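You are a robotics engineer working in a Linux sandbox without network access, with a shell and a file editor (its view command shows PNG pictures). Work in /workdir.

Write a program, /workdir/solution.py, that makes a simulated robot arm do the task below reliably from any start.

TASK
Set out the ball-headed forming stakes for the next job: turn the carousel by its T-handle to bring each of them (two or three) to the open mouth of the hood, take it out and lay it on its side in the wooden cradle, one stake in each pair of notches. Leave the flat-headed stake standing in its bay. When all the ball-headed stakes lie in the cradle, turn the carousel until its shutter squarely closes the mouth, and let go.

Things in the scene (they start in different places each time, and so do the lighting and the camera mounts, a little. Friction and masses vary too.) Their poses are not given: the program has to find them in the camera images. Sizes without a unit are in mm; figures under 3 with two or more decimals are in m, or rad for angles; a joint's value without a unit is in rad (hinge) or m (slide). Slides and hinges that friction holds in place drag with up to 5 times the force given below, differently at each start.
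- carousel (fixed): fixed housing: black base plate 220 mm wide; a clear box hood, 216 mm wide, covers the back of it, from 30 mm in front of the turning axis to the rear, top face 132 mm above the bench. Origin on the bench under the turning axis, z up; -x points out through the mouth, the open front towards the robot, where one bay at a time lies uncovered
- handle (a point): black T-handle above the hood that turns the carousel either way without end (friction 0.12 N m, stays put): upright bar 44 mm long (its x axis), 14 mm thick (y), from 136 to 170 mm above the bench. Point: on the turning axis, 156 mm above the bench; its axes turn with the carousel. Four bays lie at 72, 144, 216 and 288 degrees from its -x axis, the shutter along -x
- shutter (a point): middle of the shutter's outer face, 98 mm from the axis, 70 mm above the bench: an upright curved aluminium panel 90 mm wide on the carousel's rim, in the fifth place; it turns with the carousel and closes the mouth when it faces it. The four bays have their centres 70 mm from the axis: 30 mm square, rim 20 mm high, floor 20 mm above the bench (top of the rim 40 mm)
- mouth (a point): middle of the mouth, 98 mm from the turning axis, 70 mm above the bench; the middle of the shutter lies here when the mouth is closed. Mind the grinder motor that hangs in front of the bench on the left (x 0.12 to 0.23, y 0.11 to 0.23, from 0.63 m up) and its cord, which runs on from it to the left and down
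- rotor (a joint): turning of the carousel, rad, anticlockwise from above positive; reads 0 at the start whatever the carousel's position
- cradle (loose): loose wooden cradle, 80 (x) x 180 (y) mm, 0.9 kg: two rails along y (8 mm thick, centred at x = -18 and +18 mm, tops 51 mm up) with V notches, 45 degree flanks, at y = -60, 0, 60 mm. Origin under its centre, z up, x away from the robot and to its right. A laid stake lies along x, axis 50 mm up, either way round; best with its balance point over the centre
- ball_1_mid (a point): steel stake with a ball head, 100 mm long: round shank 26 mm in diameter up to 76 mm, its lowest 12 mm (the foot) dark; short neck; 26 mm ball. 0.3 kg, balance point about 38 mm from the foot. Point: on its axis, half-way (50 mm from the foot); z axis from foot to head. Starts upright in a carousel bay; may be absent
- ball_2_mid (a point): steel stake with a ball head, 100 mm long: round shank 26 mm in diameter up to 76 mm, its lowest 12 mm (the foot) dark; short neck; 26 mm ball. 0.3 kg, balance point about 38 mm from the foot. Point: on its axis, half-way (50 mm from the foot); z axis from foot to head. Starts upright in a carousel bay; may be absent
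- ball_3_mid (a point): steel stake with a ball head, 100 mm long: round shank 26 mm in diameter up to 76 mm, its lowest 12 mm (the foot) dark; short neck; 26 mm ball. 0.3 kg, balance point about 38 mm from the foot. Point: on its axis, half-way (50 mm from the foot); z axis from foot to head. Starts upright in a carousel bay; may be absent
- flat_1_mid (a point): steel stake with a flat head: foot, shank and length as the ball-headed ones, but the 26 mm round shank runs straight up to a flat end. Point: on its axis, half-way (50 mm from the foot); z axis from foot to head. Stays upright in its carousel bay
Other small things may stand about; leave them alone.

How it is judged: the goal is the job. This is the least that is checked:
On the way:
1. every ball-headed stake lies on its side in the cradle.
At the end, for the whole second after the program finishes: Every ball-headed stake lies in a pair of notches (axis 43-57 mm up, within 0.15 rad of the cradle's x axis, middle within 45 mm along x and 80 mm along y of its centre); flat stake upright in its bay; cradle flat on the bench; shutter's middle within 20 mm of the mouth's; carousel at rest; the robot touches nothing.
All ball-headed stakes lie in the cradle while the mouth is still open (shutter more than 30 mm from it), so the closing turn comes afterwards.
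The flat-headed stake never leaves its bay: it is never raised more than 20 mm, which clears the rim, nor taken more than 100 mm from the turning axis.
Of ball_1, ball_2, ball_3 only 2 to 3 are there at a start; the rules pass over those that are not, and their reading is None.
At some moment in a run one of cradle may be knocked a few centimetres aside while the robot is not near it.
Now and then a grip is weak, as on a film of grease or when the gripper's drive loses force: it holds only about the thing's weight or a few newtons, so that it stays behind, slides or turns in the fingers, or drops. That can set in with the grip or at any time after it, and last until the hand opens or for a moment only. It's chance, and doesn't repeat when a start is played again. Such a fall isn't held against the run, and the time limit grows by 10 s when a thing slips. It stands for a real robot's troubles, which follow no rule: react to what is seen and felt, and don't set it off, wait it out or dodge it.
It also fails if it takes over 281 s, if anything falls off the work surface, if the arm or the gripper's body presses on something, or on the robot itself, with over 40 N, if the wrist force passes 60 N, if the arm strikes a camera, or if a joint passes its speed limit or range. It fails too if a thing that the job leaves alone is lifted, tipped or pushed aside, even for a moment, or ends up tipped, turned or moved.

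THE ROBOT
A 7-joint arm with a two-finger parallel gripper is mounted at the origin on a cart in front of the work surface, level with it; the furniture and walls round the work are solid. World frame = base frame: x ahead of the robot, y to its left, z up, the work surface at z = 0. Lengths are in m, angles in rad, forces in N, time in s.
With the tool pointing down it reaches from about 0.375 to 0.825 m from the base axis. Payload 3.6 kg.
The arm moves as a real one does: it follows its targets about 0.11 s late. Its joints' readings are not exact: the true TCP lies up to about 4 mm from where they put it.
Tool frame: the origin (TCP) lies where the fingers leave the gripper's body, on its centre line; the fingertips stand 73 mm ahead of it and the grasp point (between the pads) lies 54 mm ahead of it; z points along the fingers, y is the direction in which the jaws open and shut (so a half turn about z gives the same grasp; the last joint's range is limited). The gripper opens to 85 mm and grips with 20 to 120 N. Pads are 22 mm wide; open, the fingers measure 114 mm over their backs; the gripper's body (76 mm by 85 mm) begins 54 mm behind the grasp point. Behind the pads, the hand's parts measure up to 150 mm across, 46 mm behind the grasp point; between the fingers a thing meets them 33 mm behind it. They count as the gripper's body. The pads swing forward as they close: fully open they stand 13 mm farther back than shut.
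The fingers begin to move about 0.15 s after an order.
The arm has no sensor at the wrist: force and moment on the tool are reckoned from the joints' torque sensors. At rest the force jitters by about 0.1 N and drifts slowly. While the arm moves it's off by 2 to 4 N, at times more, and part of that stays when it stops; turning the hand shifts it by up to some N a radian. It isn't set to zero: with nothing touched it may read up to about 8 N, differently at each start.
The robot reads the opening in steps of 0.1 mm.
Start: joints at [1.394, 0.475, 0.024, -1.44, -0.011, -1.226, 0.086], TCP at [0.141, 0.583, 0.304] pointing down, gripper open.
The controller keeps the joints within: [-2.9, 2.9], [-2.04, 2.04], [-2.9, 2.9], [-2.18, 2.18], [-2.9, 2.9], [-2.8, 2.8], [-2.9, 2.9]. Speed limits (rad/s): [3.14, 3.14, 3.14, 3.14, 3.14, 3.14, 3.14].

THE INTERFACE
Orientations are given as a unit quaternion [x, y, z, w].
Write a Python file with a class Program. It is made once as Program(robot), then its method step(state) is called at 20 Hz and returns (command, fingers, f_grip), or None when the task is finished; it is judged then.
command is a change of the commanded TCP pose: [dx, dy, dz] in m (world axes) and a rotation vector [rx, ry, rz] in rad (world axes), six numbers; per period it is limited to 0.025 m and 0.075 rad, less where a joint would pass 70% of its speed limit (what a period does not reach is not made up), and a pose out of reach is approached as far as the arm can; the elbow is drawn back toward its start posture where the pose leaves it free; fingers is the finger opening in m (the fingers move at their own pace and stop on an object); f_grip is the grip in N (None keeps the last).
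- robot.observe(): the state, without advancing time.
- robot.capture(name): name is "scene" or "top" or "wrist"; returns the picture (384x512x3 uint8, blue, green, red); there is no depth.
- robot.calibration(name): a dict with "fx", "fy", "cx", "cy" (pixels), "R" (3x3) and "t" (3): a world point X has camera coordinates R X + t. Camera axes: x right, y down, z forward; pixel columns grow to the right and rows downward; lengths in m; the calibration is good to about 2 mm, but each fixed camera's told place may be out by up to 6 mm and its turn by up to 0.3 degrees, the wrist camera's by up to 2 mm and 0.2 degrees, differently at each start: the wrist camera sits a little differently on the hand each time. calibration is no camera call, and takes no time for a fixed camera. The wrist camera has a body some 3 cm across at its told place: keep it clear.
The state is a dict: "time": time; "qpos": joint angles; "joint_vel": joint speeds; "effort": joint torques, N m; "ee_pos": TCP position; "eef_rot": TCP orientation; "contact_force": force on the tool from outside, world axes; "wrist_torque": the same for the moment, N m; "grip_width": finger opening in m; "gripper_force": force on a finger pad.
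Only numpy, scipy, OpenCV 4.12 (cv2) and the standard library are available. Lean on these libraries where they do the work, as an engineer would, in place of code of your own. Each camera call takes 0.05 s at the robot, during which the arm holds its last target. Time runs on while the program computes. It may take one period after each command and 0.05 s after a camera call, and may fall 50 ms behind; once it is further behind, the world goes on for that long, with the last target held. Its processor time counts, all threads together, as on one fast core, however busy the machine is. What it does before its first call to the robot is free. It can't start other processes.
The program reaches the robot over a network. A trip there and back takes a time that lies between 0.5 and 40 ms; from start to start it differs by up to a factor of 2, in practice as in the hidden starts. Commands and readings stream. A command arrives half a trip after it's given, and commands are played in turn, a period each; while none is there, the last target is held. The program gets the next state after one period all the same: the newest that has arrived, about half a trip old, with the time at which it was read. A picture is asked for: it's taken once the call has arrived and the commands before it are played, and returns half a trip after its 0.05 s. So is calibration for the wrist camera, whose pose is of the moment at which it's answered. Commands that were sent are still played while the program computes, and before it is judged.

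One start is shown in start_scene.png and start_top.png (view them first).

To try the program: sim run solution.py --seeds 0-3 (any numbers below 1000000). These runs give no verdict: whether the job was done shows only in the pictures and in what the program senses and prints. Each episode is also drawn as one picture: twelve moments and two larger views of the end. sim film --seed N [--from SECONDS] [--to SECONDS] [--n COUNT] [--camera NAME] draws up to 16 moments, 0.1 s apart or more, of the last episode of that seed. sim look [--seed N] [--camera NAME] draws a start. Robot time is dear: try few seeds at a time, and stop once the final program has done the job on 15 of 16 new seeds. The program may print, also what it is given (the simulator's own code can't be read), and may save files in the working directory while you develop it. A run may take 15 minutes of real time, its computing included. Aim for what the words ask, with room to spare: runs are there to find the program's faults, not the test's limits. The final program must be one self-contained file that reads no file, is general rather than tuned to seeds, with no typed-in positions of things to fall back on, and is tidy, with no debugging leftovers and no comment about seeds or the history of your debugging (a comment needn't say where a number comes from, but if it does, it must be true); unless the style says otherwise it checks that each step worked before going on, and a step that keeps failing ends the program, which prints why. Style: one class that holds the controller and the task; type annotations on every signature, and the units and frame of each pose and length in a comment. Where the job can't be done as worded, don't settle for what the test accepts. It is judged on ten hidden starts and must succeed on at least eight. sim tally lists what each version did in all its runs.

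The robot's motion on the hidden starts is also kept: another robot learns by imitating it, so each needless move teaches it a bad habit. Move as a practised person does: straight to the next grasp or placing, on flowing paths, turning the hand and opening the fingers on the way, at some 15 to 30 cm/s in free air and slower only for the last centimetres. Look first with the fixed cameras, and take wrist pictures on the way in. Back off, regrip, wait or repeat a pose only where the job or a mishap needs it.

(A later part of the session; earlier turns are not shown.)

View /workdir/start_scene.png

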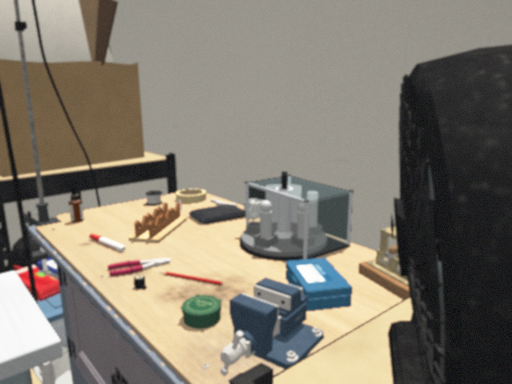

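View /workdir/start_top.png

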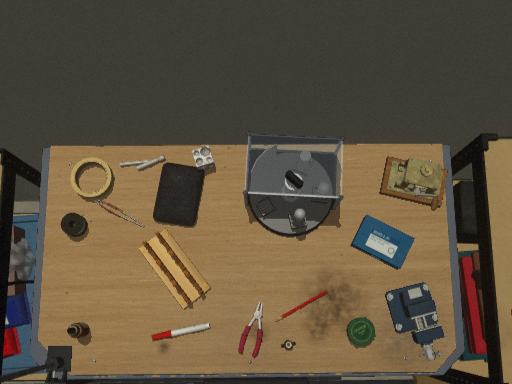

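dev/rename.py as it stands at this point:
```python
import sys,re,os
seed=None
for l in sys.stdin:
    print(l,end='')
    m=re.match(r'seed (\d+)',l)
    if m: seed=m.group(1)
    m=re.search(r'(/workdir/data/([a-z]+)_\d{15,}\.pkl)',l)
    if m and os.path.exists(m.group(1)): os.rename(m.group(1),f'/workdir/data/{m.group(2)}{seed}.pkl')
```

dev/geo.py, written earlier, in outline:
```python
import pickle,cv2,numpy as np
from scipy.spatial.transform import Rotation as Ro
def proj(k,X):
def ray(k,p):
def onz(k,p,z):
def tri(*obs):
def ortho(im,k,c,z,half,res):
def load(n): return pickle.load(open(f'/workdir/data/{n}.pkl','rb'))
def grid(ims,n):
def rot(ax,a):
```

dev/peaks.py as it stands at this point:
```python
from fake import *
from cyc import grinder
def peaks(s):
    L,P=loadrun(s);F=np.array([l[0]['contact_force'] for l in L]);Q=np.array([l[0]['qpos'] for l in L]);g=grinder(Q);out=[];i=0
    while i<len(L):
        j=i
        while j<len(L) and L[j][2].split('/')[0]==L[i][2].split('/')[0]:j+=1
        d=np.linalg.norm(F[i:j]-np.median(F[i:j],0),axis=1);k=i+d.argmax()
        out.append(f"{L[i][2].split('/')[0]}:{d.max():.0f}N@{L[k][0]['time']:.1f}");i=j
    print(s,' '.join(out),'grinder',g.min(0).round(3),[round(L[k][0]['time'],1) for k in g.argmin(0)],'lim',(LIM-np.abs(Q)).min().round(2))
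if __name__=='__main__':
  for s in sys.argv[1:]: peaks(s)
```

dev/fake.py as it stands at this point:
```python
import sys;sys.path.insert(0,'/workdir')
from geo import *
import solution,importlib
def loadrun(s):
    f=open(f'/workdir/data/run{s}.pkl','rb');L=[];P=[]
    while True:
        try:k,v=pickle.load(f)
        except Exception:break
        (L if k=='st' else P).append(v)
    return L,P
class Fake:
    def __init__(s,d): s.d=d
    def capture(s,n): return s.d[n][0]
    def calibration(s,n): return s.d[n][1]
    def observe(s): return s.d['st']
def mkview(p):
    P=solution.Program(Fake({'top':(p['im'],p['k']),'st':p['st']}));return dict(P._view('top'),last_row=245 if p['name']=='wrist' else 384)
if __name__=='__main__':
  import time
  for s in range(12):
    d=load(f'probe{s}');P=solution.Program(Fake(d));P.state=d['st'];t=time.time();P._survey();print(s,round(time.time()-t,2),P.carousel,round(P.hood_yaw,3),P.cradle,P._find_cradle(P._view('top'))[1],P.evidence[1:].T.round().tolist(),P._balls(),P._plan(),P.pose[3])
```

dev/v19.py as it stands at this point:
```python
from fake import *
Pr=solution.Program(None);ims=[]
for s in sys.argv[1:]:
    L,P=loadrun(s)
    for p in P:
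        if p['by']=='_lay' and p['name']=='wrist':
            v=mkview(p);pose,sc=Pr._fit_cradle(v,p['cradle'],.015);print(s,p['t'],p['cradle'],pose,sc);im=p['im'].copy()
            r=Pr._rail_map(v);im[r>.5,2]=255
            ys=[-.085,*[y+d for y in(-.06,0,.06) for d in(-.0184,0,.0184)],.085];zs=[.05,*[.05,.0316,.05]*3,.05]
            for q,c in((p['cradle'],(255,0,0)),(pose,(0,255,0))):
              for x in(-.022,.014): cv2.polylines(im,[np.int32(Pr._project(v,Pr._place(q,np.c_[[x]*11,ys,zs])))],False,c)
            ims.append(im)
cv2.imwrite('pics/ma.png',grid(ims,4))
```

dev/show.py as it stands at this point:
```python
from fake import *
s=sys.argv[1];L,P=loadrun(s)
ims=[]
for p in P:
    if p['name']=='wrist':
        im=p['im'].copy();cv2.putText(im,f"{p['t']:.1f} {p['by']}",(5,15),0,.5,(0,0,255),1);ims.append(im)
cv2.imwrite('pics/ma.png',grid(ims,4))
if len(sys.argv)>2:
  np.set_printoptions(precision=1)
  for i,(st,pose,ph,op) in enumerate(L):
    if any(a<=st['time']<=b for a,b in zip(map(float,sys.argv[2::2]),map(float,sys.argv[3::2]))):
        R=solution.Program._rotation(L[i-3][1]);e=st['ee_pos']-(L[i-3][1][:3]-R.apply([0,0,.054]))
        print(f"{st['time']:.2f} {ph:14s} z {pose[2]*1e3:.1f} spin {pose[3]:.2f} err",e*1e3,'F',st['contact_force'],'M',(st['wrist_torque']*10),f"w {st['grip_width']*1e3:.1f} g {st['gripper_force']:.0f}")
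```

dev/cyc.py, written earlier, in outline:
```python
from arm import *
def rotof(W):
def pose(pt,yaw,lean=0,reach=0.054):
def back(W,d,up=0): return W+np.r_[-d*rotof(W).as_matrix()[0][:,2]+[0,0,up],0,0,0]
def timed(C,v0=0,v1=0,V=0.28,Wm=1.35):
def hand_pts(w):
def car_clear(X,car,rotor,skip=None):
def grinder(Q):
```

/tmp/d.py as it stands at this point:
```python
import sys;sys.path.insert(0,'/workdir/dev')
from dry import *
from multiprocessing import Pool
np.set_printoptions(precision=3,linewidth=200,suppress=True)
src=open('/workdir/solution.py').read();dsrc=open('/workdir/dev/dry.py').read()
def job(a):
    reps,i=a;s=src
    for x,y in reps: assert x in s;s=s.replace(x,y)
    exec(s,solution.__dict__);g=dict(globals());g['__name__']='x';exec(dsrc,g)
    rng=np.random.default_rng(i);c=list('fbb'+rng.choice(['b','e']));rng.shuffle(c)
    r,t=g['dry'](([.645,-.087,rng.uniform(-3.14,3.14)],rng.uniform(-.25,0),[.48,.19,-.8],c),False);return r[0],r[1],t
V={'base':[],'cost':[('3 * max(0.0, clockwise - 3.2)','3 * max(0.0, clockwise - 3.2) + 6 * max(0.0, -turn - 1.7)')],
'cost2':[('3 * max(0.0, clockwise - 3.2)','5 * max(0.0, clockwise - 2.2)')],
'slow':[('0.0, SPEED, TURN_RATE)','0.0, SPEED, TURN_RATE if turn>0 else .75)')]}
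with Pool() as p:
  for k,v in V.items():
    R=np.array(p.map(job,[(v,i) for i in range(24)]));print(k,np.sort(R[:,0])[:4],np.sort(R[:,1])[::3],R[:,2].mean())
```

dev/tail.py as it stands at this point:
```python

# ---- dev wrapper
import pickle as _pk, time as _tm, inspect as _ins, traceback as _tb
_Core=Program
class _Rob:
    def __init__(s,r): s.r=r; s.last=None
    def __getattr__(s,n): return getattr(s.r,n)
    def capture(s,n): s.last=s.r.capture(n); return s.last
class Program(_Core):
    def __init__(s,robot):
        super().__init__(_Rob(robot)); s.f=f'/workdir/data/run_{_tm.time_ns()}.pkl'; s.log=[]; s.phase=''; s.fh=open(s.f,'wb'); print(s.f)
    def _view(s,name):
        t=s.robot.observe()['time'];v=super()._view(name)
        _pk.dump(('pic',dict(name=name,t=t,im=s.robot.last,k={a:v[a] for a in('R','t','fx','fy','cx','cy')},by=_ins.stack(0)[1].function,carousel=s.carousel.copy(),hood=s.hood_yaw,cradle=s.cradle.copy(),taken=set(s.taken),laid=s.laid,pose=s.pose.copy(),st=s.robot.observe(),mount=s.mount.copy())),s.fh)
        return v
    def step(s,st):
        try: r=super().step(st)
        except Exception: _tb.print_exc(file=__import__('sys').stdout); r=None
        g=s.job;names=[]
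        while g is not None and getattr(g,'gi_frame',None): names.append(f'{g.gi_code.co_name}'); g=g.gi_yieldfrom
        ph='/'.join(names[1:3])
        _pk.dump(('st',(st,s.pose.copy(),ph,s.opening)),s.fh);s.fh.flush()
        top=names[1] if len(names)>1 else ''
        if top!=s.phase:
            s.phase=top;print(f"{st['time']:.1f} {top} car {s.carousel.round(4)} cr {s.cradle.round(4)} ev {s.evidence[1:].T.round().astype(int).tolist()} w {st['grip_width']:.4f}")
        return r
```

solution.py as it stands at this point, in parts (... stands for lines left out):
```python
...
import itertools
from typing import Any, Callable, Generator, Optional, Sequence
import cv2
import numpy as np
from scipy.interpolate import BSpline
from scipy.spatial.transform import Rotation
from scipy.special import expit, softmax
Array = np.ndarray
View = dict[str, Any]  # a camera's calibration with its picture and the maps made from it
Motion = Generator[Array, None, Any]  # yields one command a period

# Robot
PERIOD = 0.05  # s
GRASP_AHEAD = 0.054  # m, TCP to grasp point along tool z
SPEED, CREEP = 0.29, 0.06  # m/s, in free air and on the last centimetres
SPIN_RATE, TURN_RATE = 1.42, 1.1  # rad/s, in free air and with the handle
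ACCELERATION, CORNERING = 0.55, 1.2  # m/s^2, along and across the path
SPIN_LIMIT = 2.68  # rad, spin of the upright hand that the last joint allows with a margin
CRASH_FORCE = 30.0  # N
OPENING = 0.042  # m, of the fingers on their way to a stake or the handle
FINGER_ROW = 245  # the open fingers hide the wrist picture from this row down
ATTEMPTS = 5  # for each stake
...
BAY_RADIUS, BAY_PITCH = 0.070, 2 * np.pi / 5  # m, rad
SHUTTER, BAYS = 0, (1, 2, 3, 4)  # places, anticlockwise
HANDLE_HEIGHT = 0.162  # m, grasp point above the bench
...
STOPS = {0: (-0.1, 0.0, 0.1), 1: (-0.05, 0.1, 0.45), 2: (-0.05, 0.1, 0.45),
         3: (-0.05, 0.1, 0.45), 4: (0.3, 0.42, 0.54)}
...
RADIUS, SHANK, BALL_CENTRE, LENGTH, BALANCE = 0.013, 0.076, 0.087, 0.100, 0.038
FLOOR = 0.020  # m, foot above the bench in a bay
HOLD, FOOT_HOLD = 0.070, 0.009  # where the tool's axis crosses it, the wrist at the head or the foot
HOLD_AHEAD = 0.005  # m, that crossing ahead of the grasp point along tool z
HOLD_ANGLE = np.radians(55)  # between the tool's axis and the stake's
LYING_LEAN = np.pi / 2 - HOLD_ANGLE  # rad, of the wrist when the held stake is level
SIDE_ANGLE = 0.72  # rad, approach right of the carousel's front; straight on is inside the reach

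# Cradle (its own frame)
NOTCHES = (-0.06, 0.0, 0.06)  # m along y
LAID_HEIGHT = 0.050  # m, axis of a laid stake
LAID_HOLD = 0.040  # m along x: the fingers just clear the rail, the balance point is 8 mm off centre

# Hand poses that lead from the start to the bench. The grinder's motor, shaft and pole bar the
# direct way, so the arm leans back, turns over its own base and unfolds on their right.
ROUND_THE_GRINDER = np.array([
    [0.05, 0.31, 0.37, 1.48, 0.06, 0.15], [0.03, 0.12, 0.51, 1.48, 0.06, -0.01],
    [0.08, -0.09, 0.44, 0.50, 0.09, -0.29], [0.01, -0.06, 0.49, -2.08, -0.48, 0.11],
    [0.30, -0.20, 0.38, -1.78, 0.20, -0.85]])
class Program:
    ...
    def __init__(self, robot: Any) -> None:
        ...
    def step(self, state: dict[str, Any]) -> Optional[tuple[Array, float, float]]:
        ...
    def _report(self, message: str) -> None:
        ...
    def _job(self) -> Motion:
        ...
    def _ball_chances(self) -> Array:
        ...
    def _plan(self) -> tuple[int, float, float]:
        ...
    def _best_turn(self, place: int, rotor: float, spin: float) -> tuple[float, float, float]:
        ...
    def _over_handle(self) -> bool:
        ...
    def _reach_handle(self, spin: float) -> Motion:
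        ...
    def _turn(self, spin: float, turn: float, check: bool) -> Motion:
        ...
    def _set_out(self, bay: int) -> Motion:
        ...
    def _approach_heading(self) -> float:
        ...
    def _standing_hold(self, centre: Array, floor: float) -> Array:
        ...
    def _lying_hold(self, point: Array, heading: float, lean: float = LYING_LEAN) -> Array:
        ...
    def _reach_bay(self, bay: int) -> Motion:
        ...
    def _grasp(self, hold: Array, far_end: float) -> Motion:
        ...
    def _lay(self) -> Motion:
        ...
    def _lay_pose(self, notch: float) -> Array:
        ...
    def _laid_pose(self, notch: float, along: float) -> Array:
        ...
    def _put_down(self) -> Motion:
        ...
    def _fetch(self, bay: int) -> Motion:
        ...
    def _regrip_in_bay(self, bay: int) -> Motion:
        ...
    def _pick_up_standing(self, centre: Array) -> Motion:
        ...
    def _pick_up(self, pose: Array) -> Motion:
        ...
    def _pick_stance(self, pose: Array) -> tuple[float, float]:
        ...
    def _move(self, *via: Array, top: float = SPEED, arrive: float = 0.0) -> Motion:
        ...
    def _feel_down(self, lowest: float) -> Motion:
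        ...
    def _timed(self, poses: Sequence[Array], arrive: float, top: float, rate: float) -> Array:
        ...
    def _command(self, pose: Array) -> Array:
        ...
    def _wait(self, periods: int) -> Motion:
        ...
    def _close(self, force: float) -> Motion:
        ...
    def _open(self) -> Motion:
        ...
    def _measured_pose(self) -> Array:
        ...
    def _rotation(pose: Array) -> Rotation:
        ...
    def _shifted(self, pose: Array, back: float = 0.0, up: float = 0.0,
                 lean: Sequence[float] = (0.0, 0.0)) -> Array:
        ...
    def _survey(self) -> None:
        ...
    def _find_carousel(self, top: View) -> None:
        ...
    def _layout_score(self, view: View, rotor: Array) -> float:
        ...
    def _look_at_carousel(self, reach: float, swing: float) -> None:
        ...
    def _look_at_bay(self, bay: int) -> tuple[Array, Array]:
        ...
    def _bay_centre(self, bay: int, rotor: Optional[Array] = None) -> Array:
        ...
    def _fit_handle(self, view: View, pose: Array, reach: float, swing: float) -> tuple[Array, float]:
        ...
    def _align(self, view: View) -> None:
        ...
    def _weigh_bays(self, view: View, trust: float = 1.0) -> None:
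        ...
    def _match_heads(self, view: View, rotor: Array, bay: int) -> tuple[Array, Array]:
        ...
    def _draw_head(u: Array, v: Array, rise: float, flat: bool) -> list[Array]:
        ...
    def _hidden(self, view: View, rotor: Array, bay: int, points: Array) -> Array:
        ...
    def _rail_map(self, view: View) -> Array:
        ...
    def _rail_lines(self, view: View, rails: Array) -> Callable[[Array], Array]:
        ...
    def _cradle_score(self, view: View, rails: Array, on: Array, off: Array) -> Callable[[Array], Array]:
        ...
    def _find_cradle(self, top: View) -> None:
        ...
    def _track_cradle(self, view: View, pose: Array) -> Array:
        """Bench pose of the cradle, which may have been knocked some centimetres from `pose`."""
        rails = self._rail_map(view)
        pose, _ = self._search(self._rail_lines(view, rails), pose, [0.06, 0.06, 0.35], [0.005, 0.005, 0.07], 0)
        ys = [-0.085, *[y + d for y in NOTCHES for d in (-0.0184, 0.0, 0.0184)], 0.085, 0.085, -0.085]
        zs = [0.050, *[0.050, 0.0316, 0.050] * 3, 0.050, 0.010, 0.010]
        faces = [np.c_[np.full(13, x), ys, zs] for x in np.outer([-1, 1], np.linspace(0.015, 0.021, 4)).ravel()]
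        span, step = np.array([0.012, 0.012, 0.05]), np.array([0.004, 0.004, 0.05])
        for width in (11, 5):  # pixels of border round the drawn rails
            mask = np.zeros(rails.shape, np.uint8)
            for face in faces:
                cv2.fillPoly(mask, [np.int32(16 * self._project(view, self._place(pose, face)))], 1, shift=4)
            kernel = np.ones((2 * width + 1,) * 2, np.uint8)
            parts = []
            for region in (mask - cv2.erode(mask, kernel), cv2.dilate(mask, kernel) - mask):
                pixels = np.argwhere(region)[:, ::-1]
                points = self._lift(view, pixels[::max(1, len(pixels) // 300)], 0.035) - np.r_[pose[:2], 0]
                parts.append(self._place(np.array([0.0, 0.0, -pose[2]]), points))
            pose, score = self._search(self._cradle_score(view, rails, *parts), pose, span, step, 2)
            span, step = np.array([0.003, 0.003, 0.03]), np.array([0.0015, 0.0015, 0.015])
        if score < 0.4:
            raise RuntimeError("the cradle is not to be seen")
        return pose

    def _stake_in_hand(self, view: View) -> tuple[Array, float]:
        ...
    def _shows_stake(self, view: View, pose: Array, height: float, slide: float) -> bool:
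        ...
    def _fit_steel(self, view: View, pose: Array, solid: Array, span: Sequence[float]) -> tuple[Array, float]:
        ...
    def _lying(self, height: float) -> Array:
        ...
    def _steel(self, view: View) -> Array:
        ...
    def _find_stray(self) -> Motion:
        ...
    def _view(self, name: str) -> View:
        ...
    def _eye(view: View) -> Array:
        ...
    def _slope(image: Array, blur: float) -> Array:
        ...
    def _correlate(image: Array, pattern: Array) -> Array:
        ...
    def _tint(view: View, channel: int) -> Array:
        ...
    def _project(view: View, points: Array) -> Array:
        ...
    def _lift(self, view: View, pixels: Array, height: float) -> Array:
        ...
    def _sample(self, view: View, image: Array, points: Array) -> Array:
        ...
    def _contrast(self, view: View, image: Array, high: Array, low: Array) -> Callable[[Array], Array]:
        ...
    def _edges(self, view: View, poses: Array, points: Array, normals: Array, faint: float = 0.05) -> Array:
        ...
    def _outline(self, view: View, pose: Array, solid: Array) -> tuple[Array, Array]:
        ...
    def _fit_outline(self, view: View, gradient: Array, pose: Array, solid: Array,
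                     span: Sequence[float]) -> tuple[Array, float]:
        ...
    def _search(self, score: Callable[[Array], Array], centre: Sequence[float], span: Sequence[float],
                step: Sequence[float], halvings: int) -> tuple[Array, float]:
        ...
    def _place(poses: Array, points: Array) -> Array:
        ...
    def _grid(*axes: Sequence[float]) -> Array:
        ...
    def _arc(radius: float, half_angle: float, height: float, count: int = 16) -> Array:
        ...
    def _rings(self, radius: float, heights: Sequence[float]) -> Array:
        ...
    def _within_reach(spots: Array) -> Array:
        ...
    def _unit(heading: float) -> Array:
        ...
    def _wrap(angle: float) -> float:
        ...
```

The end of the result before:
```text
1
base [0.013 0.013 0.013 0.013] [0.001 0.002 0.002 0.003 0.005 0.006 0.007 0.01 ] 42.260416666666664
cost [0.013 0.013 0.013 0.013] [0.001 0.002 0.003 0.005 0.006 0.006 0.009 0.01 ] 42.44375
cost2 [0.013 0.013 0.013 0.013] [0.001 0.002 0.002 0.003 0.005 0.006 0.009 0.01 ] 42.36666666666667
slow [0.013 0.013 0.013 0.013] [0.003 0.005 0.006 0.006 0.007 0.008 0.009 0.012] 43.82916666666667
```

```bash
cd /workdir && export OMP_NUM_THREADS=1; sed -i 's/SPIN_RATE, TURN_RATE = 1.42, 1.1 /SPIN_RATE, TURN_RATE = 1.42, 0.9 /' solution.py; mkdir -p data/v1; cp data/run[0-4].pkl data/v1/; cat > dev/tail.py <<'E'

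# ---- dev wrapper
import pickle as _pk, time as _tm, sys as _sy, traceback as _tb
_Core=Program
class _Rob:
    def __init__(s,r): s.r=r; s.last=None
    def __getattr__(s,n): return getattr(s.r,n)
    def capture(s,n): s.last=s.r.capture(n); return s.last
class Program(_Core):
    def __init__(s,robot):
        super().__init__(_Rob(robot)); s.f=f'/workdir/data/run_{_tm.time_ns()}.pkl'; s.log=[]; s.phase=''; s.fh=open(s.f,'wb'); print(s.f); s.n=0; s.lays=0; s.turns=0; s.line=[]
    def _view(s,name):
        t=s.robot.observe()['time'];v=super()._view(name)
        _pk.dump(('pic',dict(name=name,t=t,im=s.robot.last,k={a:v[a] for a in('R','t','fx','fy','cx','cy')},by=_sy._getframe(1).f_code.co_name,carousel=s.carousel.copy(),hood=s.hood_yaw,cradle=s.cradle.copy(),taken=set(s.taken),filled=list(s.filled),far=s.far_end,pose=s.pose.copy(),st=s.robot.observe(),mount=s.mount.copy())),s.fh)
        return v
    def _fit_steel(s,v,p,*a):
        r=super()._fit_steel(v,p,*a);d=s._place(np.array([0,0,-p[2]]),np.array([r[0]-p]))[0];s.line.append(f'steel({d[0]*1e3:.0f},{d[1]*1e3:.0f},{d[2]:.2f}|{r[1]:.2f})');return r
    def _track_cradle(s,v,p):
        r=super()._track_cradle(v,p);s.line.append(f'cradle({(r-p)[0]*1e3:.0f},{(r-p)[1]*1e3:.0f},{(r-p)[2]:.2f})');return r
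    def _look_at_bay(s,b):
        r=super()._look_at_bay(b);s.line.append(f'bay{b}({r[1][0]:.0f},{r[1][1]:.0f}|{np.linalg.norm(r[0]-s._bay_centre(b))*1e3:.0f}mm)');return r
    def _look_at_carousel(s,*a):
        c=s.carousel.copy();super()._look_at_carousel(*a);d=s.carousel-c;s.line.append(f'car({d[0]*1e3:.0f},{d[1]*1e3:.0f},{d[2]:.2f}) p{(s._ball_chances()[1:]*100).round().astype(int).tolist()}')
    def _report(s,m): s.flush();super()._report(m)
    def flush(s):
        if s.line: print('  ',' '.join(s.line));s.line=[]
    def step(s,st):
        try: r=super().step(st)
        except Exception: _tb.print_exc(file=_sy.stdout); r=None
        g=s.job;names=[]
        while g is not None and getattr(g,'gi_frame',None): names.append(f'{g.gi_code.co_name}'); g=g.gi_yieldfrom
        top=names[2] if len(names)>2 and names[1]=='_set_out' else names[1] if len(names)>1 else ''
        if top!=s.phase:
            if s.phase=='_lay': s.flush()
            s.phase=top;s.n=0;s.lays+=top=='_lay';s.turns+=top=='_turn';s.line.append(f"[{st['time']:.1f}{top}]")
        s.n+=1
        if r is not None and 'fault' in globals(): r=fault(s,r,top,names,st)
        _pk.dump(('st',(st,s.pose.copy(),top+'/'+(names[-1] if names else ''),s.opening)),s.fh);s.fh.flush()
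        return r
E
cat > dev/go.sh <<'E'
#!/bin/bash
cd /workdir; cat solution.py dev/tail.py $2 > dev/run.py; sim run dev/run.py --seeds $1 | python3 dev/rename.py
E
dev/go.sh 1,3,5,7 || true
```

```text
seed 1: ran (55.33 s, 0.35 s of it while the program computed)
  peaks (forces smoothed over 0.04 s; joint_speed as a share of its limit): {'wrist_N': 23.93, 'joint_speed': 0.59}
  printed:
    /workdir/data/run_1799224425059482909.pkl
       cradle(-5,-0,0.01) [0.0_move] car(11,-6,-0.11) p[0, 100, 100, 94] [6.6_reach_handle] car(-5,-2,0.09) p[0, 100, 100, 100] [7.6_turn] [11.7_reach_bay] bay2(30,35|7mm) [13.2_grasp] [14.2_lay] steel(-1,-2,-0.03|0.60) cradle(7,-9,0.02) steel(1,-4,0.00|0.78)
       [19.6_reach_handle] car(-3,-2,-0.01) p[0, 100, 100, 100] [21.5_turn] [24.9_reach_bay] bay3(26,33|7mm) [27.0_grasp] [28.0_lay] steel(-1,-2,-0.01|0.61) cradle(-2,-4,-0.01) steel(-1,-0,0.00|0.85)
       [33.3_reach_handle] car(2,-4,0.00) p[0, 100, 100, 100] [35.0_turn] [38.1_reach_bay] bay4(28,26|4mm) [41.5_grasp] [42.5_lay] steel(-0,-2,-0.01|0.57) cradle(-6,-9,0.01) steel(-1,-1,-0.01|0.87)
       [47.8_reach_handle] car(-1,1,0.00) p[0, 100, 100, 100] [49.6_turn] car(-0,5,-0.03) p[0, 100, 100, 100]
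    54.0 s: done: 3 stakes laid, the mouth is closed
seed 3: ran (44.52 s, 0.34 s of it while the program computed)
  peaks (forces smoothed over 0.04 s; joint_speed as a share of its limit): {'wrist_N': 22.44, 'joint_speed': 0.49}
  printed:
    /workdir/data/run_1799224425183379394.pkl
       cradle(-1,-2,0.03) [0.0_move] car(4,3,0.04) p[0, 100, 100, 1] [6.6_reach_handle] car(-2,-2,-0.01) p[0, 100, 100, 0] [7.7_turn] [12.8_reach_bay] bay2(23,30|1mm) [15.6_grasp] [16.6_lay] steel(-2,-1,0.00|0.54) cradle(6,7,0.01) steel(3,-5,-0.01|0.78)
       [22.0_reach_handle] car(-3,1,-0.04) p[0, 100, 100, 0] [24.0_turn] [27.3_reach_bay] bay3(25,28|5mm) [29.4_grasp] [30.4_lay] steel(-1,-1,-0.01|0.61) cradle(-3,-4,-0.01) steel(1,-1,-0.01|0.90)
       [35.9_reach_handle] car(1,-2,0.01) p[0, 100, 100, 0] [37.7_turn] car(-1,3,-0.02) p[0, 100, 100, 0]
    43.2 s: done: 2 stakes laid, the mouth is closed
seed 5: ran (52.78 s, 0.46 s of it while the program computed)
  peaks (forces smoothed over 0.04 s; joint_speed as a share of its limit): {'wrist_N': 21.73, 'joint_speed': 0.49}
  printed:
    /workdir/data/run_1799224425185524307.pkl
       cradle(-7,-3,0.03) [0.0_move] car(3,-6,-0.06) p[100, 0, 100, 99] [6.6_reach_bay] bay1(36,38|5mm) [8.0_grasp] [9.0_lay] steel(-3,-0,0.00|0.61) cradle(2,-0,0.01) steel(-1,-2,0.00|0.76)
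       [14.6_reach_handle] car(-1,4,0.05) p[100, 0, 100, 100] [16.4_turn] [21.5_reach_bay] bay3(38,33|4mm) [23.5_grasp] [24.5_lay] steel(-3,-1,0.00|0.62) cradle(12,-7,0.03) steel(-2,-0,-0.01|0.87)
       [30.1_reach_handle] car(-1,-1,0.00) p[100, 0, 100, 100] [32.0_turn] [35.0_reach_bay] bay4(34,45|4mm) [38.5_grasp] [39.5_lay] steel(-4,-1,0.00|0.55) cradle(1,0,-0.01) steel(0,-1,0.00|0.70)
       [45.1_reach_handle] car(2,1,-0.03) p[100, 0, 100, 100] [47.0_turn] car(0,-1,-0.01) p[100, 0, 100, 100]
    51.4 s: done: 3 stakes laid, the mouth is closed
seed 7: ran (46.78 s, 0.31 s of it while the program computed)
  peaks (forces smoothed over 0.04 s; joint_speed as a share of its limit): {'wrist_N': 23.63, 'joint_speed': 0.44}
  printed:
    /workdir/data/run_1799224425246607788.pkl
       cradle(-2,0,0.03) [0.0_move] car(1,-2,-0.03) p[1, 0, 100, 99] [6.7_reach_handle] car(-1,-1,0.03) p[0, 0, 100, 100] [7.5_turn] [13.4_reach_bay] bay3(26,30|2mm) [17.4_grasp] [18.4_lay] steel(-1,-2,0.00|0.60) cradle(-45,12,0.02) steel(-1,0,-0.01|0.89)
       [24.1_reach_handle] car(-2,-3,-0.01) p[0, 0, 100, 100] [26.1_turn] [29.1_reach_bay] bay4(28,26|2mm) [32.5_grasp] [33.5_lay] steel(-1,-2,-0.01|0.60) cradle(2,1,0.01) steel(0,-2,-0.01|0.90)
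       [39.0_reach_handle] car(-1,2,-0.01) p[0, 0, 100, 100] [41.0_turn] car(0,2,-0.02) p[0, 0, 100, 100]
    45.4 s: done: 2 stakes laid, the mouth is closed
seed 1 drawn, picture: /workdir/pics/film_26_1.png
seed 3 drawn, picture: /workdir/pics/film_26_3.png
seed 5 drawn, picture: /workdir/pics/film_26_5.png
seed 7 drawn, picture: /workdir/pics/film_26_7.png
4 run
```

```bash
cd /workdir && export OMP_NUM_THREADS=1; cat > dev/ends.py <<'E'
import sys,cv2,numpy as np
from geo import grid
ims=[]
for s in sys.argv[2:]:
    im=cv2.imread(f'/workdir/pics/film_{sys.argv[1]}_{s}.png');H=im.shape[0];o=np.hstack([im[H-450:,:600],im[H-450+80:,750:1100].repeat(1,0)[:370].copy().repeat(1,1)]) if 0 else np.hstack([im[H-450:H-60,:500],im[H-420:H-30,730:1030]]);cv2.putText(o,s,(5,40),0,1,(0,0,255),2);ims.append(o)
cv2.imwrite('/workdir/pics/ma.png',grid(ims,2))
E
python3 dev/ends.py 26 1 3 5 7; python3 dev/peaks.py 1 3 5 7
```

View /workdir/pics/ma.png

```text
1 _move:5N@4.3 _reach_handle:3N@6.8 _turn:26N@8.6 _reach_bay:4N@13.0 _grasp:4N@14.1 _lay:7N@14.2 _reach_handle:4N@21.4 _turn:16N@23.1 _reach_bay:3N@26.2 _grasp:3N@27.9 _lay:8N@28.2 _reach_handle:3N@35.0 _turn:20N@35.9 _reach_bay:6N@38.3 _grasp:5N@42.4 _lay:10N@42.6 _reach_handle:3N@49.4 _turn:27N@53.3 :0N@54.0 grinder [0.013 0.015] [5.2, 24.4] lim 0.21
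3 _move:4N@4.9 _reach_handle:4N@6.6 _turn:19N@8.7 _reach_bay:3N@13.4 _grasp:4N@16.6 _lay:7N@17.0 _reach_handle:3N@23.8 _turn:16N@25.6 _reach_bay:4N@29.3 _grasp:2N@29.5 _lay:12N@35.7 _reach_handle:2N@36.4 _turn:20N@39.0 :0N@43.2 grinder [0.013 0.012] [5.2, 42.1] lim 0.23
5 _move:6N@5.5 _reach_bay:6N@7.6 _grasp:2N@8.4 _lay:6N@14.5 _reach_handle:3N@15.6 _turn:23N@17.4 _reach_bay:5N@23.4 _grasp:4N@24.5 _lay:13N@30.1 _reach_handle:4N@31.8 _turn:16N@33.4 _reach_bay:6N@35.3 _grasp:5N@39.4 _lay:13N@45.0 _reach_handle:3N@46.8 _turn:25N@48.0 :0N@51.4 grinder [0.013 0.015] [5.2, 20.8] lim 0.15
7 _move:5N@0.7 _reach_handle:4N@6.9 _turn:15N@8.5 _reach_bay:4N@17.1 _grasp:2N@18.3 _lay:18N@23.9 _reach_handle:3N@24.4 _turn:19N@27.4 _reach_bay:4N@32.3 _grasp:3N@33.5 _lay:12N@38.8 _reach_handle:2N@39.4 _turn:15N@44.7 :0N@45.4 grinder [0.013 0.019] [5.2, 44.3] lim 0.21
```

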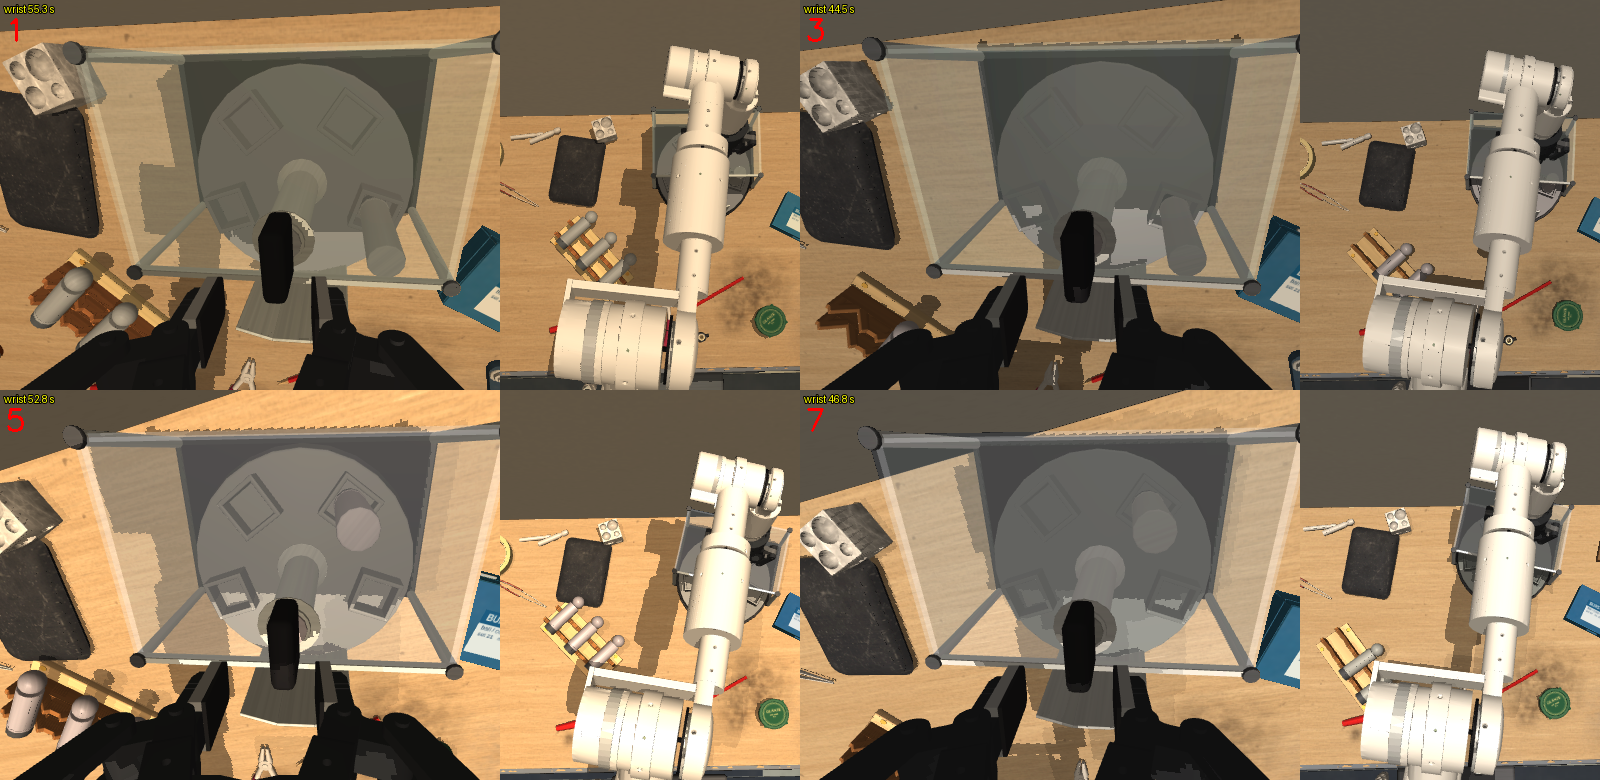

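```bash
cd /workdir && export OMP_NUM_THREADS=1; cat > dev/v19.py <<'E'
from fake import *
Pr=solution.Program(None);ims=[]
for s in sys.argv[1:]:
    L,P=loadrun(s);W=[p for p in P if p['by']=='_lay']
    for p in W:
            v=mkview(p);Pr.filled=p['filled'];pose=Pr._track_cradle(v,p['cradle']);print(s,p['t'],p['cradle'],pose);im=p['im'].copy()
            ys=[-.085,*[y+d for y in(-.06,0,.06) for d in(-.0184,0,.0184)],.085];zs=[.05,*[.05,.0316,.05]*3,.05]
            for x in(-.022,.014): cv2.polylines(im,[np.int32(Pr._project(v,Pr._place(pose,np.c_[[x]*11,ys,zs])))],False,(0,255,0))
            ims.append(im[60:330])
cv2.imwrite('pics/ma.png',grid(ims,4))
E
python3 dev/v19.py 1 5
```

View /workdir/pics/ma.png

```text
1 18.0417 [ 0.4824  0.166  -0.8525] [ 0.4895  0.1571 -0.8325]
1 19.6 [ 0.4895  0.1571 -0.8325] [ 0.487   0.1524 -0.8437]
1 31.8583 [ 0.4895  0.1571 -0.8325] [ 0.4876  0.1535 -0.8412]
1 33.325 [ 0.4876  0.1535 -0.8412] [ 0.488   0.1529 -0.8412]
1 46.4333 [ 0.4876  0.1535 -0.8412] [ 0.4815  0.1445 -0.8337]
1 47.825 [ 0.4815  0.1445 -0.8337] [ 0.483   0.145  -0.8375]
5 12.9917 [ 0.4991  0.1927 -0.835 ] [ 0.5011  0.1923 -0.83  ]
5 14.5667 [ 0.5011  0.1923 -0.83  ] [ 0.5002  0.1904 -0.83  ]
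5 28.5167 [ 0.5011  0.1923 -0.83  ] [ 0.5134  0.1849 -0.8012]
5 30.15 [ 0.5134  0.1849 -0.8012] [ 0.5136  0.1845 -0.8062]
5 43.45 [ 0.5134  0.1849 -0.8012] [ 0.5145  0.1853 -0.8087]
5 45.075 [ 0.5145  0.1853 -0.8087] [ 0.5141  0.1847 -0.8037]
```

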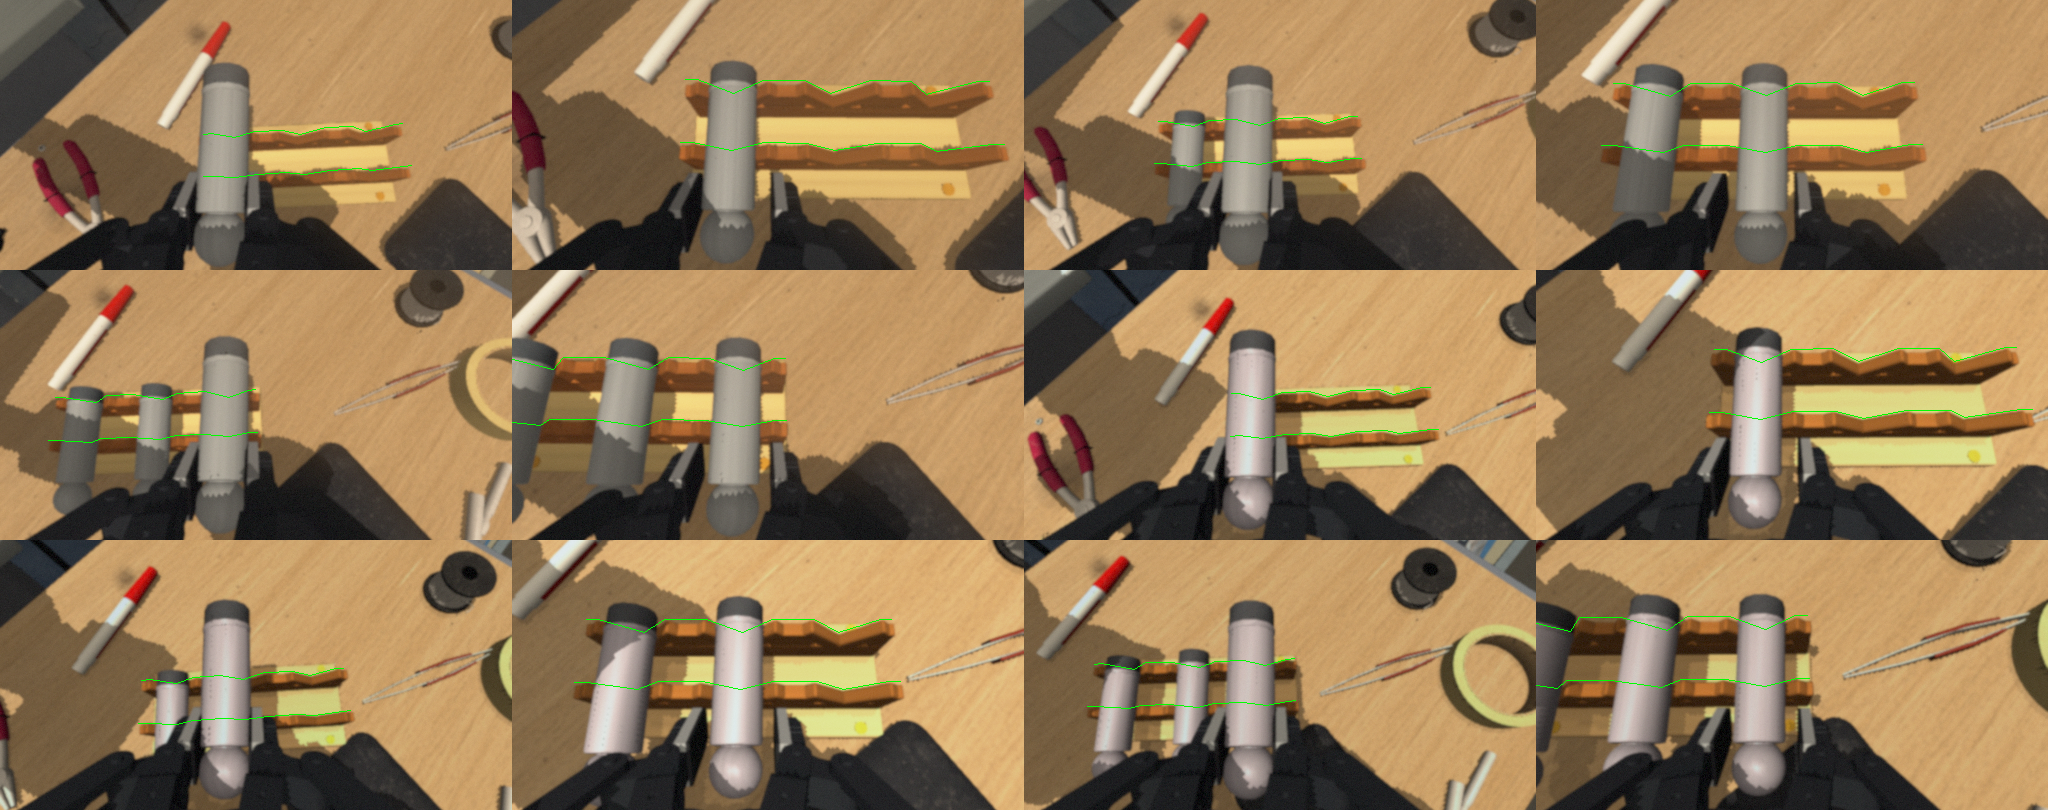

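```bash
cd /workdir && export OMP_NUM_THREADS=1; sed -i 's/^NOTCHES = (-0.06, 0.0, 0.06)  # m along y/NOTCHES = (0.0, -0.06, 0.06)  # m along y, in the order of filling/; s/for y in NOTCHES for d in/for y in sorted(NOTCHES) for d in/' solution.py
cat > dev/f1.py <<'E'
def fault(s,r,top,names,st):
    w=None
    if top=='_turn' and s.turns==1 and 38<s.n<50: w=.03
    if top=='_lay':
        if s.lays==1 and s.n<12: w=.030
        if s.lays==3 and 50<s.n<58: w=.0256
        if s.lays==5 and 48<s.n<53: w=.034
    return r if w is None else (r[0],w,r[2])
E
dev/go.sh 6 dev/f1.py
```

```text
seed 6: ran (65.41 s, 0.39 s of it while the program computed)
  peaks (forces smoothed over 0.04 s; joint_speed as a share of its limit): {'wrist_N': 23.28, 'joint_speed': 0.54}
  printed:
    /workdir/data/run_1799224556836164041.pkl
       cradle(-1,1,-0.03) [0.0_move] car(3,1,0.06) p[95, 0, 100, 100] [6.7_reach_handle] car(-4,-1,-0.06) p[100, 0, 100, 100] [8.1_turn]
    10.2 s: the handle is not firm in the fingers
       car(-0,1,0.10) p[100, 0, 100, 100] [13.9_reach_bay] bay4(32,29|5mm) [15.6_grasp] [16.6_lay]
    17.6 s: the stake is not in the fingers
       [17.6_fetch] bay4(31,29|6mm) [20.8_lay] steel(1,0,0.01|0.60) cradle(4,42,-0.02) steel(1,-0,0.00|0.91)
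       [26.3_reach_handle] car(1,-3,-0.01) p[100, 0, 100, 100] [28.2_turn] [33.4_reach_bay] bay1(36,30|2mm) [35.1_grasp] [36.1_lay] steel(-0,-0,-0.03|0.58) cradle(0,1,0.01) steel(1,-1,0.00|0.91)
       [41.5_reach_handle] car(0,0,0.01) p[100, 0, 100, 100] [43.4_turn] [48.2_reach_bay] bay3(34,31|0mm) [50.2_grasp] [51.2_lay] steel(-1,-0,0.00|0.60) cradle(0,-1,-0.01) steel(0,-1,-0.01|0.90)
       [56.6_reach_handle] car(0,-1,0.00) p[100, 0, 100, 100] [58.6_turn] car(-3,3,-0.01) p[100, 0, 100, 100]
    64.1 s: done: 3 stakes laid, the mouth is closed
seed 6 drawn, picture: /workdir/pics/film_27_6.png
1 run
```

```bash
cd /workdir && export OMP_NUM_THREADS=1; python3 dev/show.py 6 38.5 39.4 | cut -c1-200; cat > dev/f2.py <<'E'
def fault(s,r,top,names,st):
    w=None
    if top=='_lay':
        if s.lays==1 and 44<s.n<50: w=.034
        if s.lays==3 and 52<s.n<62: w=.0263
    return r if w is None else (r[0],w,r[2])
E
dev/go.sh 8 dev/f2.py
```

```text
38.53 _lay/_move     z 181.9 spin 0.36 err [ 0.1 -8.3  0.5] F [-1.4  2.  -3.5] M [-4.4  3.2 -2.3] w 23.0 g 98
38.58 _lay/_move     z 181.4 spin 0.44 err [ 0.2 -8.3  0.5] F [-0.5  1.8 -2.3] M [-5.1  2.6 -1.9] w 23.0 g 98
38.63 _lay/_move     z 180.8 spin 0.51 err [ 0.2 -8.3  0.5] F [ 0.2  2.  -2.2] M [-4.3  0.4 -1.6] w 23.0 g 98
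38.68 _lay/_move     z 180.2 spin 0.59 err [ 0.3 -8.3  0.5] F [ 0.9  1.4 -2.4] M [-5.7 -1.2 -0.8] w 23.0 g 98
38.73 _lay/_move     z 179.5 spin 0.66 err [ 0.4 -8.3  0.5] F [ 0.5  0.5 -2.6] M [-7.2 -0.5 -0.4] w 23.0 g 98
38.78 _lay/_move     z 178.8 spin 0.73 err [ 0.5 -8.3  0.5] F [-0.5  2.2 -3.1] M [-4.   0.9 -1.5] w 23.0 g 98
38.83 _lay/_move     z 178.1 spin 0.81 err [ 0.5 -8.3  0.5] F [-0.3  2.7 -1.7] M [-3.   1.  -1.3] w 25.6 g 11
38.88 _lay/_move     z 177.3 spin 0.88 err [ 0.6 -8.3  0.4] F [-0.4  2.4 -3.1] M [-2.9  0.8 -1.3] w 25.6 g 8
38.93 _lay/_move     z 176.4 spin 0.96 err [ 0.7 -8.3  0.4] F [-0.5  3.4 -1.3] M [-2.1  1.4 -1.2] w 25.6 g 7
38.98 _lay/_move     z 175.5 spin 1.03 err [ 0.8 -8.3  0.4] F [-1.7  2.1 -1.5] M [-4.8  2.9 -1. ] w 25.6 g 7
39.03 _lay/_move     z 174.5 spin 1.11 err [ 0.8 -8.4  0.4] F [-1.8  3.6 -3.4] M [-0.8  2.7 -0.8] w 25.6 g 7
39.08 _lay/_move     z 173.5 spin 1.18 err [ 0.9 -8.4  0.4] F [-0.5  2.7 -2.6] M [-3.6 -0.6  0.1] w 25.6 g 7
39.13 _lay/_move     z 172.4 spin 1.25 err [ 1.  -8.4  0.4] F [-0.7  3.8 -1.7] M [-0.9 -0.7  0.5] w 25.6 g 7
39.18 _lay/_move     z 171.2 spin 1.33 err [ 1.1 -8.3  0.3] F [-0.3  2.  -3.4] M [-3.7 -1.6  0.6] w 23.2 g 98
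39.23 _lay/_move     z 169.9 spin 1.40 err [ 1.2 -8.3  0.4] F [-2.2  3.6 -2.1] M [-0.7  2.8  0.5] w 23.2 g 98
39.28 _lay/_move     z 168.5 spin 1.48 err [ 1.2 -8.3  0.3] F [-0.7  3.8 -1.1] M [-0.8 -2.   1.6] w 23.2 g 98
39.33 _lay/_move     z 167.0 spin 1.55 err [ 1.3 -8.4  0.3] F [-0.8  1.7 -1.2] M [-4.8 -1.8  0.7] w 23.2 g 98
39.38 _lay/_move     z 165.3 spin 1.62 err [ 1.4 -8.4  0.3] F [-1.5  3.4 -1.2] M [-1.  -1.2  2. ] w 23.2 g 98
seed 8: stopped at 15.19 s: the arm or the gripper's body pressed on something with over 40 N (arm upper2 on flex_shaft_grinder_c0) (15.19 s, 0.17 s of it while the program computed)
  peaks (forces smoothed over 0.04 s; joint_speed as a share of its limit): {'wrist_N': 4.8, 'joint_speed': 0.44}
  printed:
    /workdir/data/run_1799224670189963031.pkl
       cradle(-14,-7,0.03) [0.0_move] car(6,2,0.01) p[0, 0, 100, 100] [6.7_reach_bay] bay3(33,34|3mm) [7.9_grasp] [8.9_lay]
    11.9 s: the stake is not in the fingers
seed 8 drawn, picture: /workdir/pics/film_28_8.png
1 run
```

```bash
cd /workdir && export OMP_NUM_THREADS=1; cat > /tmp/d.py <<'E'
import sys;sys.path.insert(0,'/workdir/dev')
from fake import *
from cyc import *
L,P=loadrun(8)
def seg(q):
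    out=[]
    for a,b,r in cyls(q[None])[:4]:
        X=a+np.linspace(0,1,60)[:,None]*(b-a);d=dpoly(X,[[.17,.144,.65],[.183,.17,-.2]])-.006-r;out.append((round(d.min()*1e3,1),X[d.argmin()].round(3).tolist()))
    return out
for st,pose,ph,op in L[-14:]: print(round(st['time'],2),pose.round(2),st['qpos'].round(2),st['contact_force'].round(1),st['effort'].round(1)[:3],grinder(st['qpos'][None])[0],seg(st['qpos'])[2])
print([(p['t'],p['name']) for p in P])
E
python3 /tmp/d.py; cat dev/model.py | head -30; sim film --seed 8 --from 11 --to 15.1 --n 12 --camera top
```

```text
14.53 [ 0.52 -0.14  0.19  0.91 -0.06 -0.43] [-0.7   0.54  0.34 -1.54  0.3  -1.26 -1.44] [-0.3  0.4  1. ] [  2.9 -49.5  -1.1] [0.1251 0.1018] (np.float64(101.3), [0.104, 0.005, 0.377])
14.58 [ 0.51 -0.13  0.19  0.9  -0.06 -0.41] [-0.68  0.51  0.33 -1.58  0.3  -1.23 -1.42] [-1.   2.   1.4] [  2.3 -47.5  -1.5] [0.1128 0.0989] (np.float64(98.3), [0.102, 0.009, 0.379])
14.63 [ 0.51 -0.11  0.18  0.89 -0.07 -0.39] [-0.65  0.49  0.32 -1.61  0.31 -1.19 -1.4 ] [-1.6  0.4  0.7] [  3.1 -46.5  -1. ] [0.1006 0.0965] (np.float64(95.5), [0.099, 0.014, 0.38])
14.68 [ 0.51 -0.1   0.18  0.88 -0.07 -0.37] [-0.62  0.46  0.31 -1.65  0.31 -1.15 -1.38] [-0.8  0.8  2.3] [  2.6 -44.5  -1.6] [0.0888 0.0947] (np.float64(92.9), [0.096, 0.018, 0.382])
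14.73 [ 0.5  -0.09  0.18  0.87 -0.08 -0.36] [-0.59  0.44  0.3  -1.69  0.31 -1.12 -1.36] [-0. -1.  1.] [  3.3 -44.1  -1.1] [0.0773 0.092 ] (np.float64(90.5), [0.098, 0.02, 0.396])
14.78 [ 0.5  -0.07  0.18  0.86 -0.08 -0.34] [-0.56  0.42  0.29 -1.72  0.31 -1.08 -1.33] [-0.   0.7  0.9] [  2.7 -42.7  -1.6] [0.0662 0.0894] (np.float64(87.7), [0.103, 0.019, 0.421])
14.83 [ 0.5  -0.06  0.17  0.85 -0.09 -0.32] [-0.53  0.4   0.28 -1.76  0.31 -1.05 -1.3 ] [-0.6  1.7 -0.2] [  2.3 -42.   -2. ] [0.0556 0.0862] (np.float64(84.6), [0.11, 0.018, 0.452])
14.88 [ 0.49 -0.04  0.17  0.84 -0.1  -0.3 ] [-0.5   0.38  0.28 -1.79  0.31 -1.01 -1.27] [-1.3 -0.4  0.2] [  3.2 -40.7  -1.4] [0.0454 0.0789] (np.float64(80.9), [0.115, 0.018, 0.48])
14.93 [ 0.49 -0.03  0.17  0.84 -0.1  -0.28] [-0.46  0.36  0.27 -1.82  0.31 -0.98 -1.24] [-1.7  0.9  0.7] [  2.8 -39.5  -1.8] [0.0357 0.0686] (np.float64(76.8), [0.122, 0.019, 0.515])
14.98 [ 0.48 -0.02  0.17  0.83 -0.11 -0.27] [-0.42  0.34  0.26 -1.85  0.3  -0.94 -1.2 ] [-1.5  0.8  1.8] [  2.7 -38.   -1.9] [0.0265 0.0602] (np.float64(72.1), [0.128, 0.02, 0.55])
15.03 [ 0.48 -0.01  0.16  0.82 -0.11 -0.25] [-0.38  0.33  0.26 -1.88  0.3  -0.91 -1.16] [-0.7  1.9  2.9] [  3.1 -36.6  -1.7] [0.018  0.0541] (np.float64(66.8), [0.134, 0.022, 0.589])
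15.08 [ 0.48  0.01  0.16  0.81 -0.12 -0.23] [-0.34  0.31  0.25 -1.91  0.29 -0.87 -1.12] [-0.1 -0.7  2.4] [  3.1 -35.8  -1.8] [0.01   0.0441] (np.float64(61.7), [0.129, 0.029, 0.59])
15.13 [ 0.47  0.02  0.15  0.8  -0.12 -0.22] [-0.3   0.3   0.24 -1.94  0.28 -0.84 -1.07] [-1.4  0.8  3.7] [  2.6 -34.1  -2.2] [0.0025 0.0371] (np.float64(57.5), [0.123, 0.036, 0.591])
15.18 [ 0.47  0.03  0.15  0.79 -0.13 -0.2 ] [-0.26  0.29  0.24 -1.97  0.26 -0.81 -1.02] [-1.5  1.2  1. ] [  2.3 -34.1  -2.5] [0.     0.0336] (np.float64(54.0), [0.118, 0.042, 0.593])
[(0.0, 'top'), (0.05, 'scene'), (6.675, 'wrist'), (7.925, 'wrist'), (13.5333, 'top'), (13.7833, 'top')]
from geo import *
MASK=np.array([0,1,1,1,1,1,0.])
def ikstep(q,p,R,dt=0.05):
    for it in range(2):
        p0,R0,J,_=fk(q)
        e=np.r_[p-p0,cv2.Rodrigues(R@R0.T)[0].ravel()]
        Jp=J.T@np.linalg.inv(J@J.T+1e-4*np.eye(6))
        dq=Jp@e
        if it==0:
            n=np.linalg.svd(J)[2][-1]
            dq=dq+n*(n@(MASK*(Q0-q)))*0.55*dt
        q=q+dq
    return q
def track(q,poses):
    out=[]
    for p,R in poses:
        q=ikstep(q,p,R);out.append(q)
    return np.array(out)
def line(p0,R0,p1,R1,n):
    rv=cv2.Rodrigues(R1@R0.T)[0].ravel()
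    return [(p0+(p1-p0)*u,cv2.Rodrigues(rv*u)[0]@R0) for u in np.linspace(0,1,n)]
def hand(yaw,tilt):
    # tool leans towards heading yaw by tilt; camera (tool x) trails (inboard / beneath)
    return rot(2,yaw)@rot(1,-tilt)@np.array([[-1,0,0],[0,1,0],[0,0,-1.]])
def balls(q):
    p,R,J,ps=fk(q);out=[];r=[]
    def seg(a,b,rad,n):
        for u in np.linspace(0,1,n): out.append(a+(b-a)*u);r.append(rad)
    seg(ps[2],ps[3],0.06,12);seg(ps[3],ps[4],0.06,2);seg(ps[4],ps[5],0.055,9);seg(ps[5],ps[7],0.05,2);seg(ps[7],p-0.02*R[:,2],0.047,5)
    seg(p-0.055*R[:,1]+.008*R[:,2],p+0.055*R[:,1]+.008*R[:,2],0.025,3);seg(p-0.04*R[:,1]+.06*R[:,2],p+0.04*R[:,1]+.06*R[:,2],0.02,3)
picture: /workdir/pics/part_6_8.png
```

View /workdir/pics/part_6_8.png

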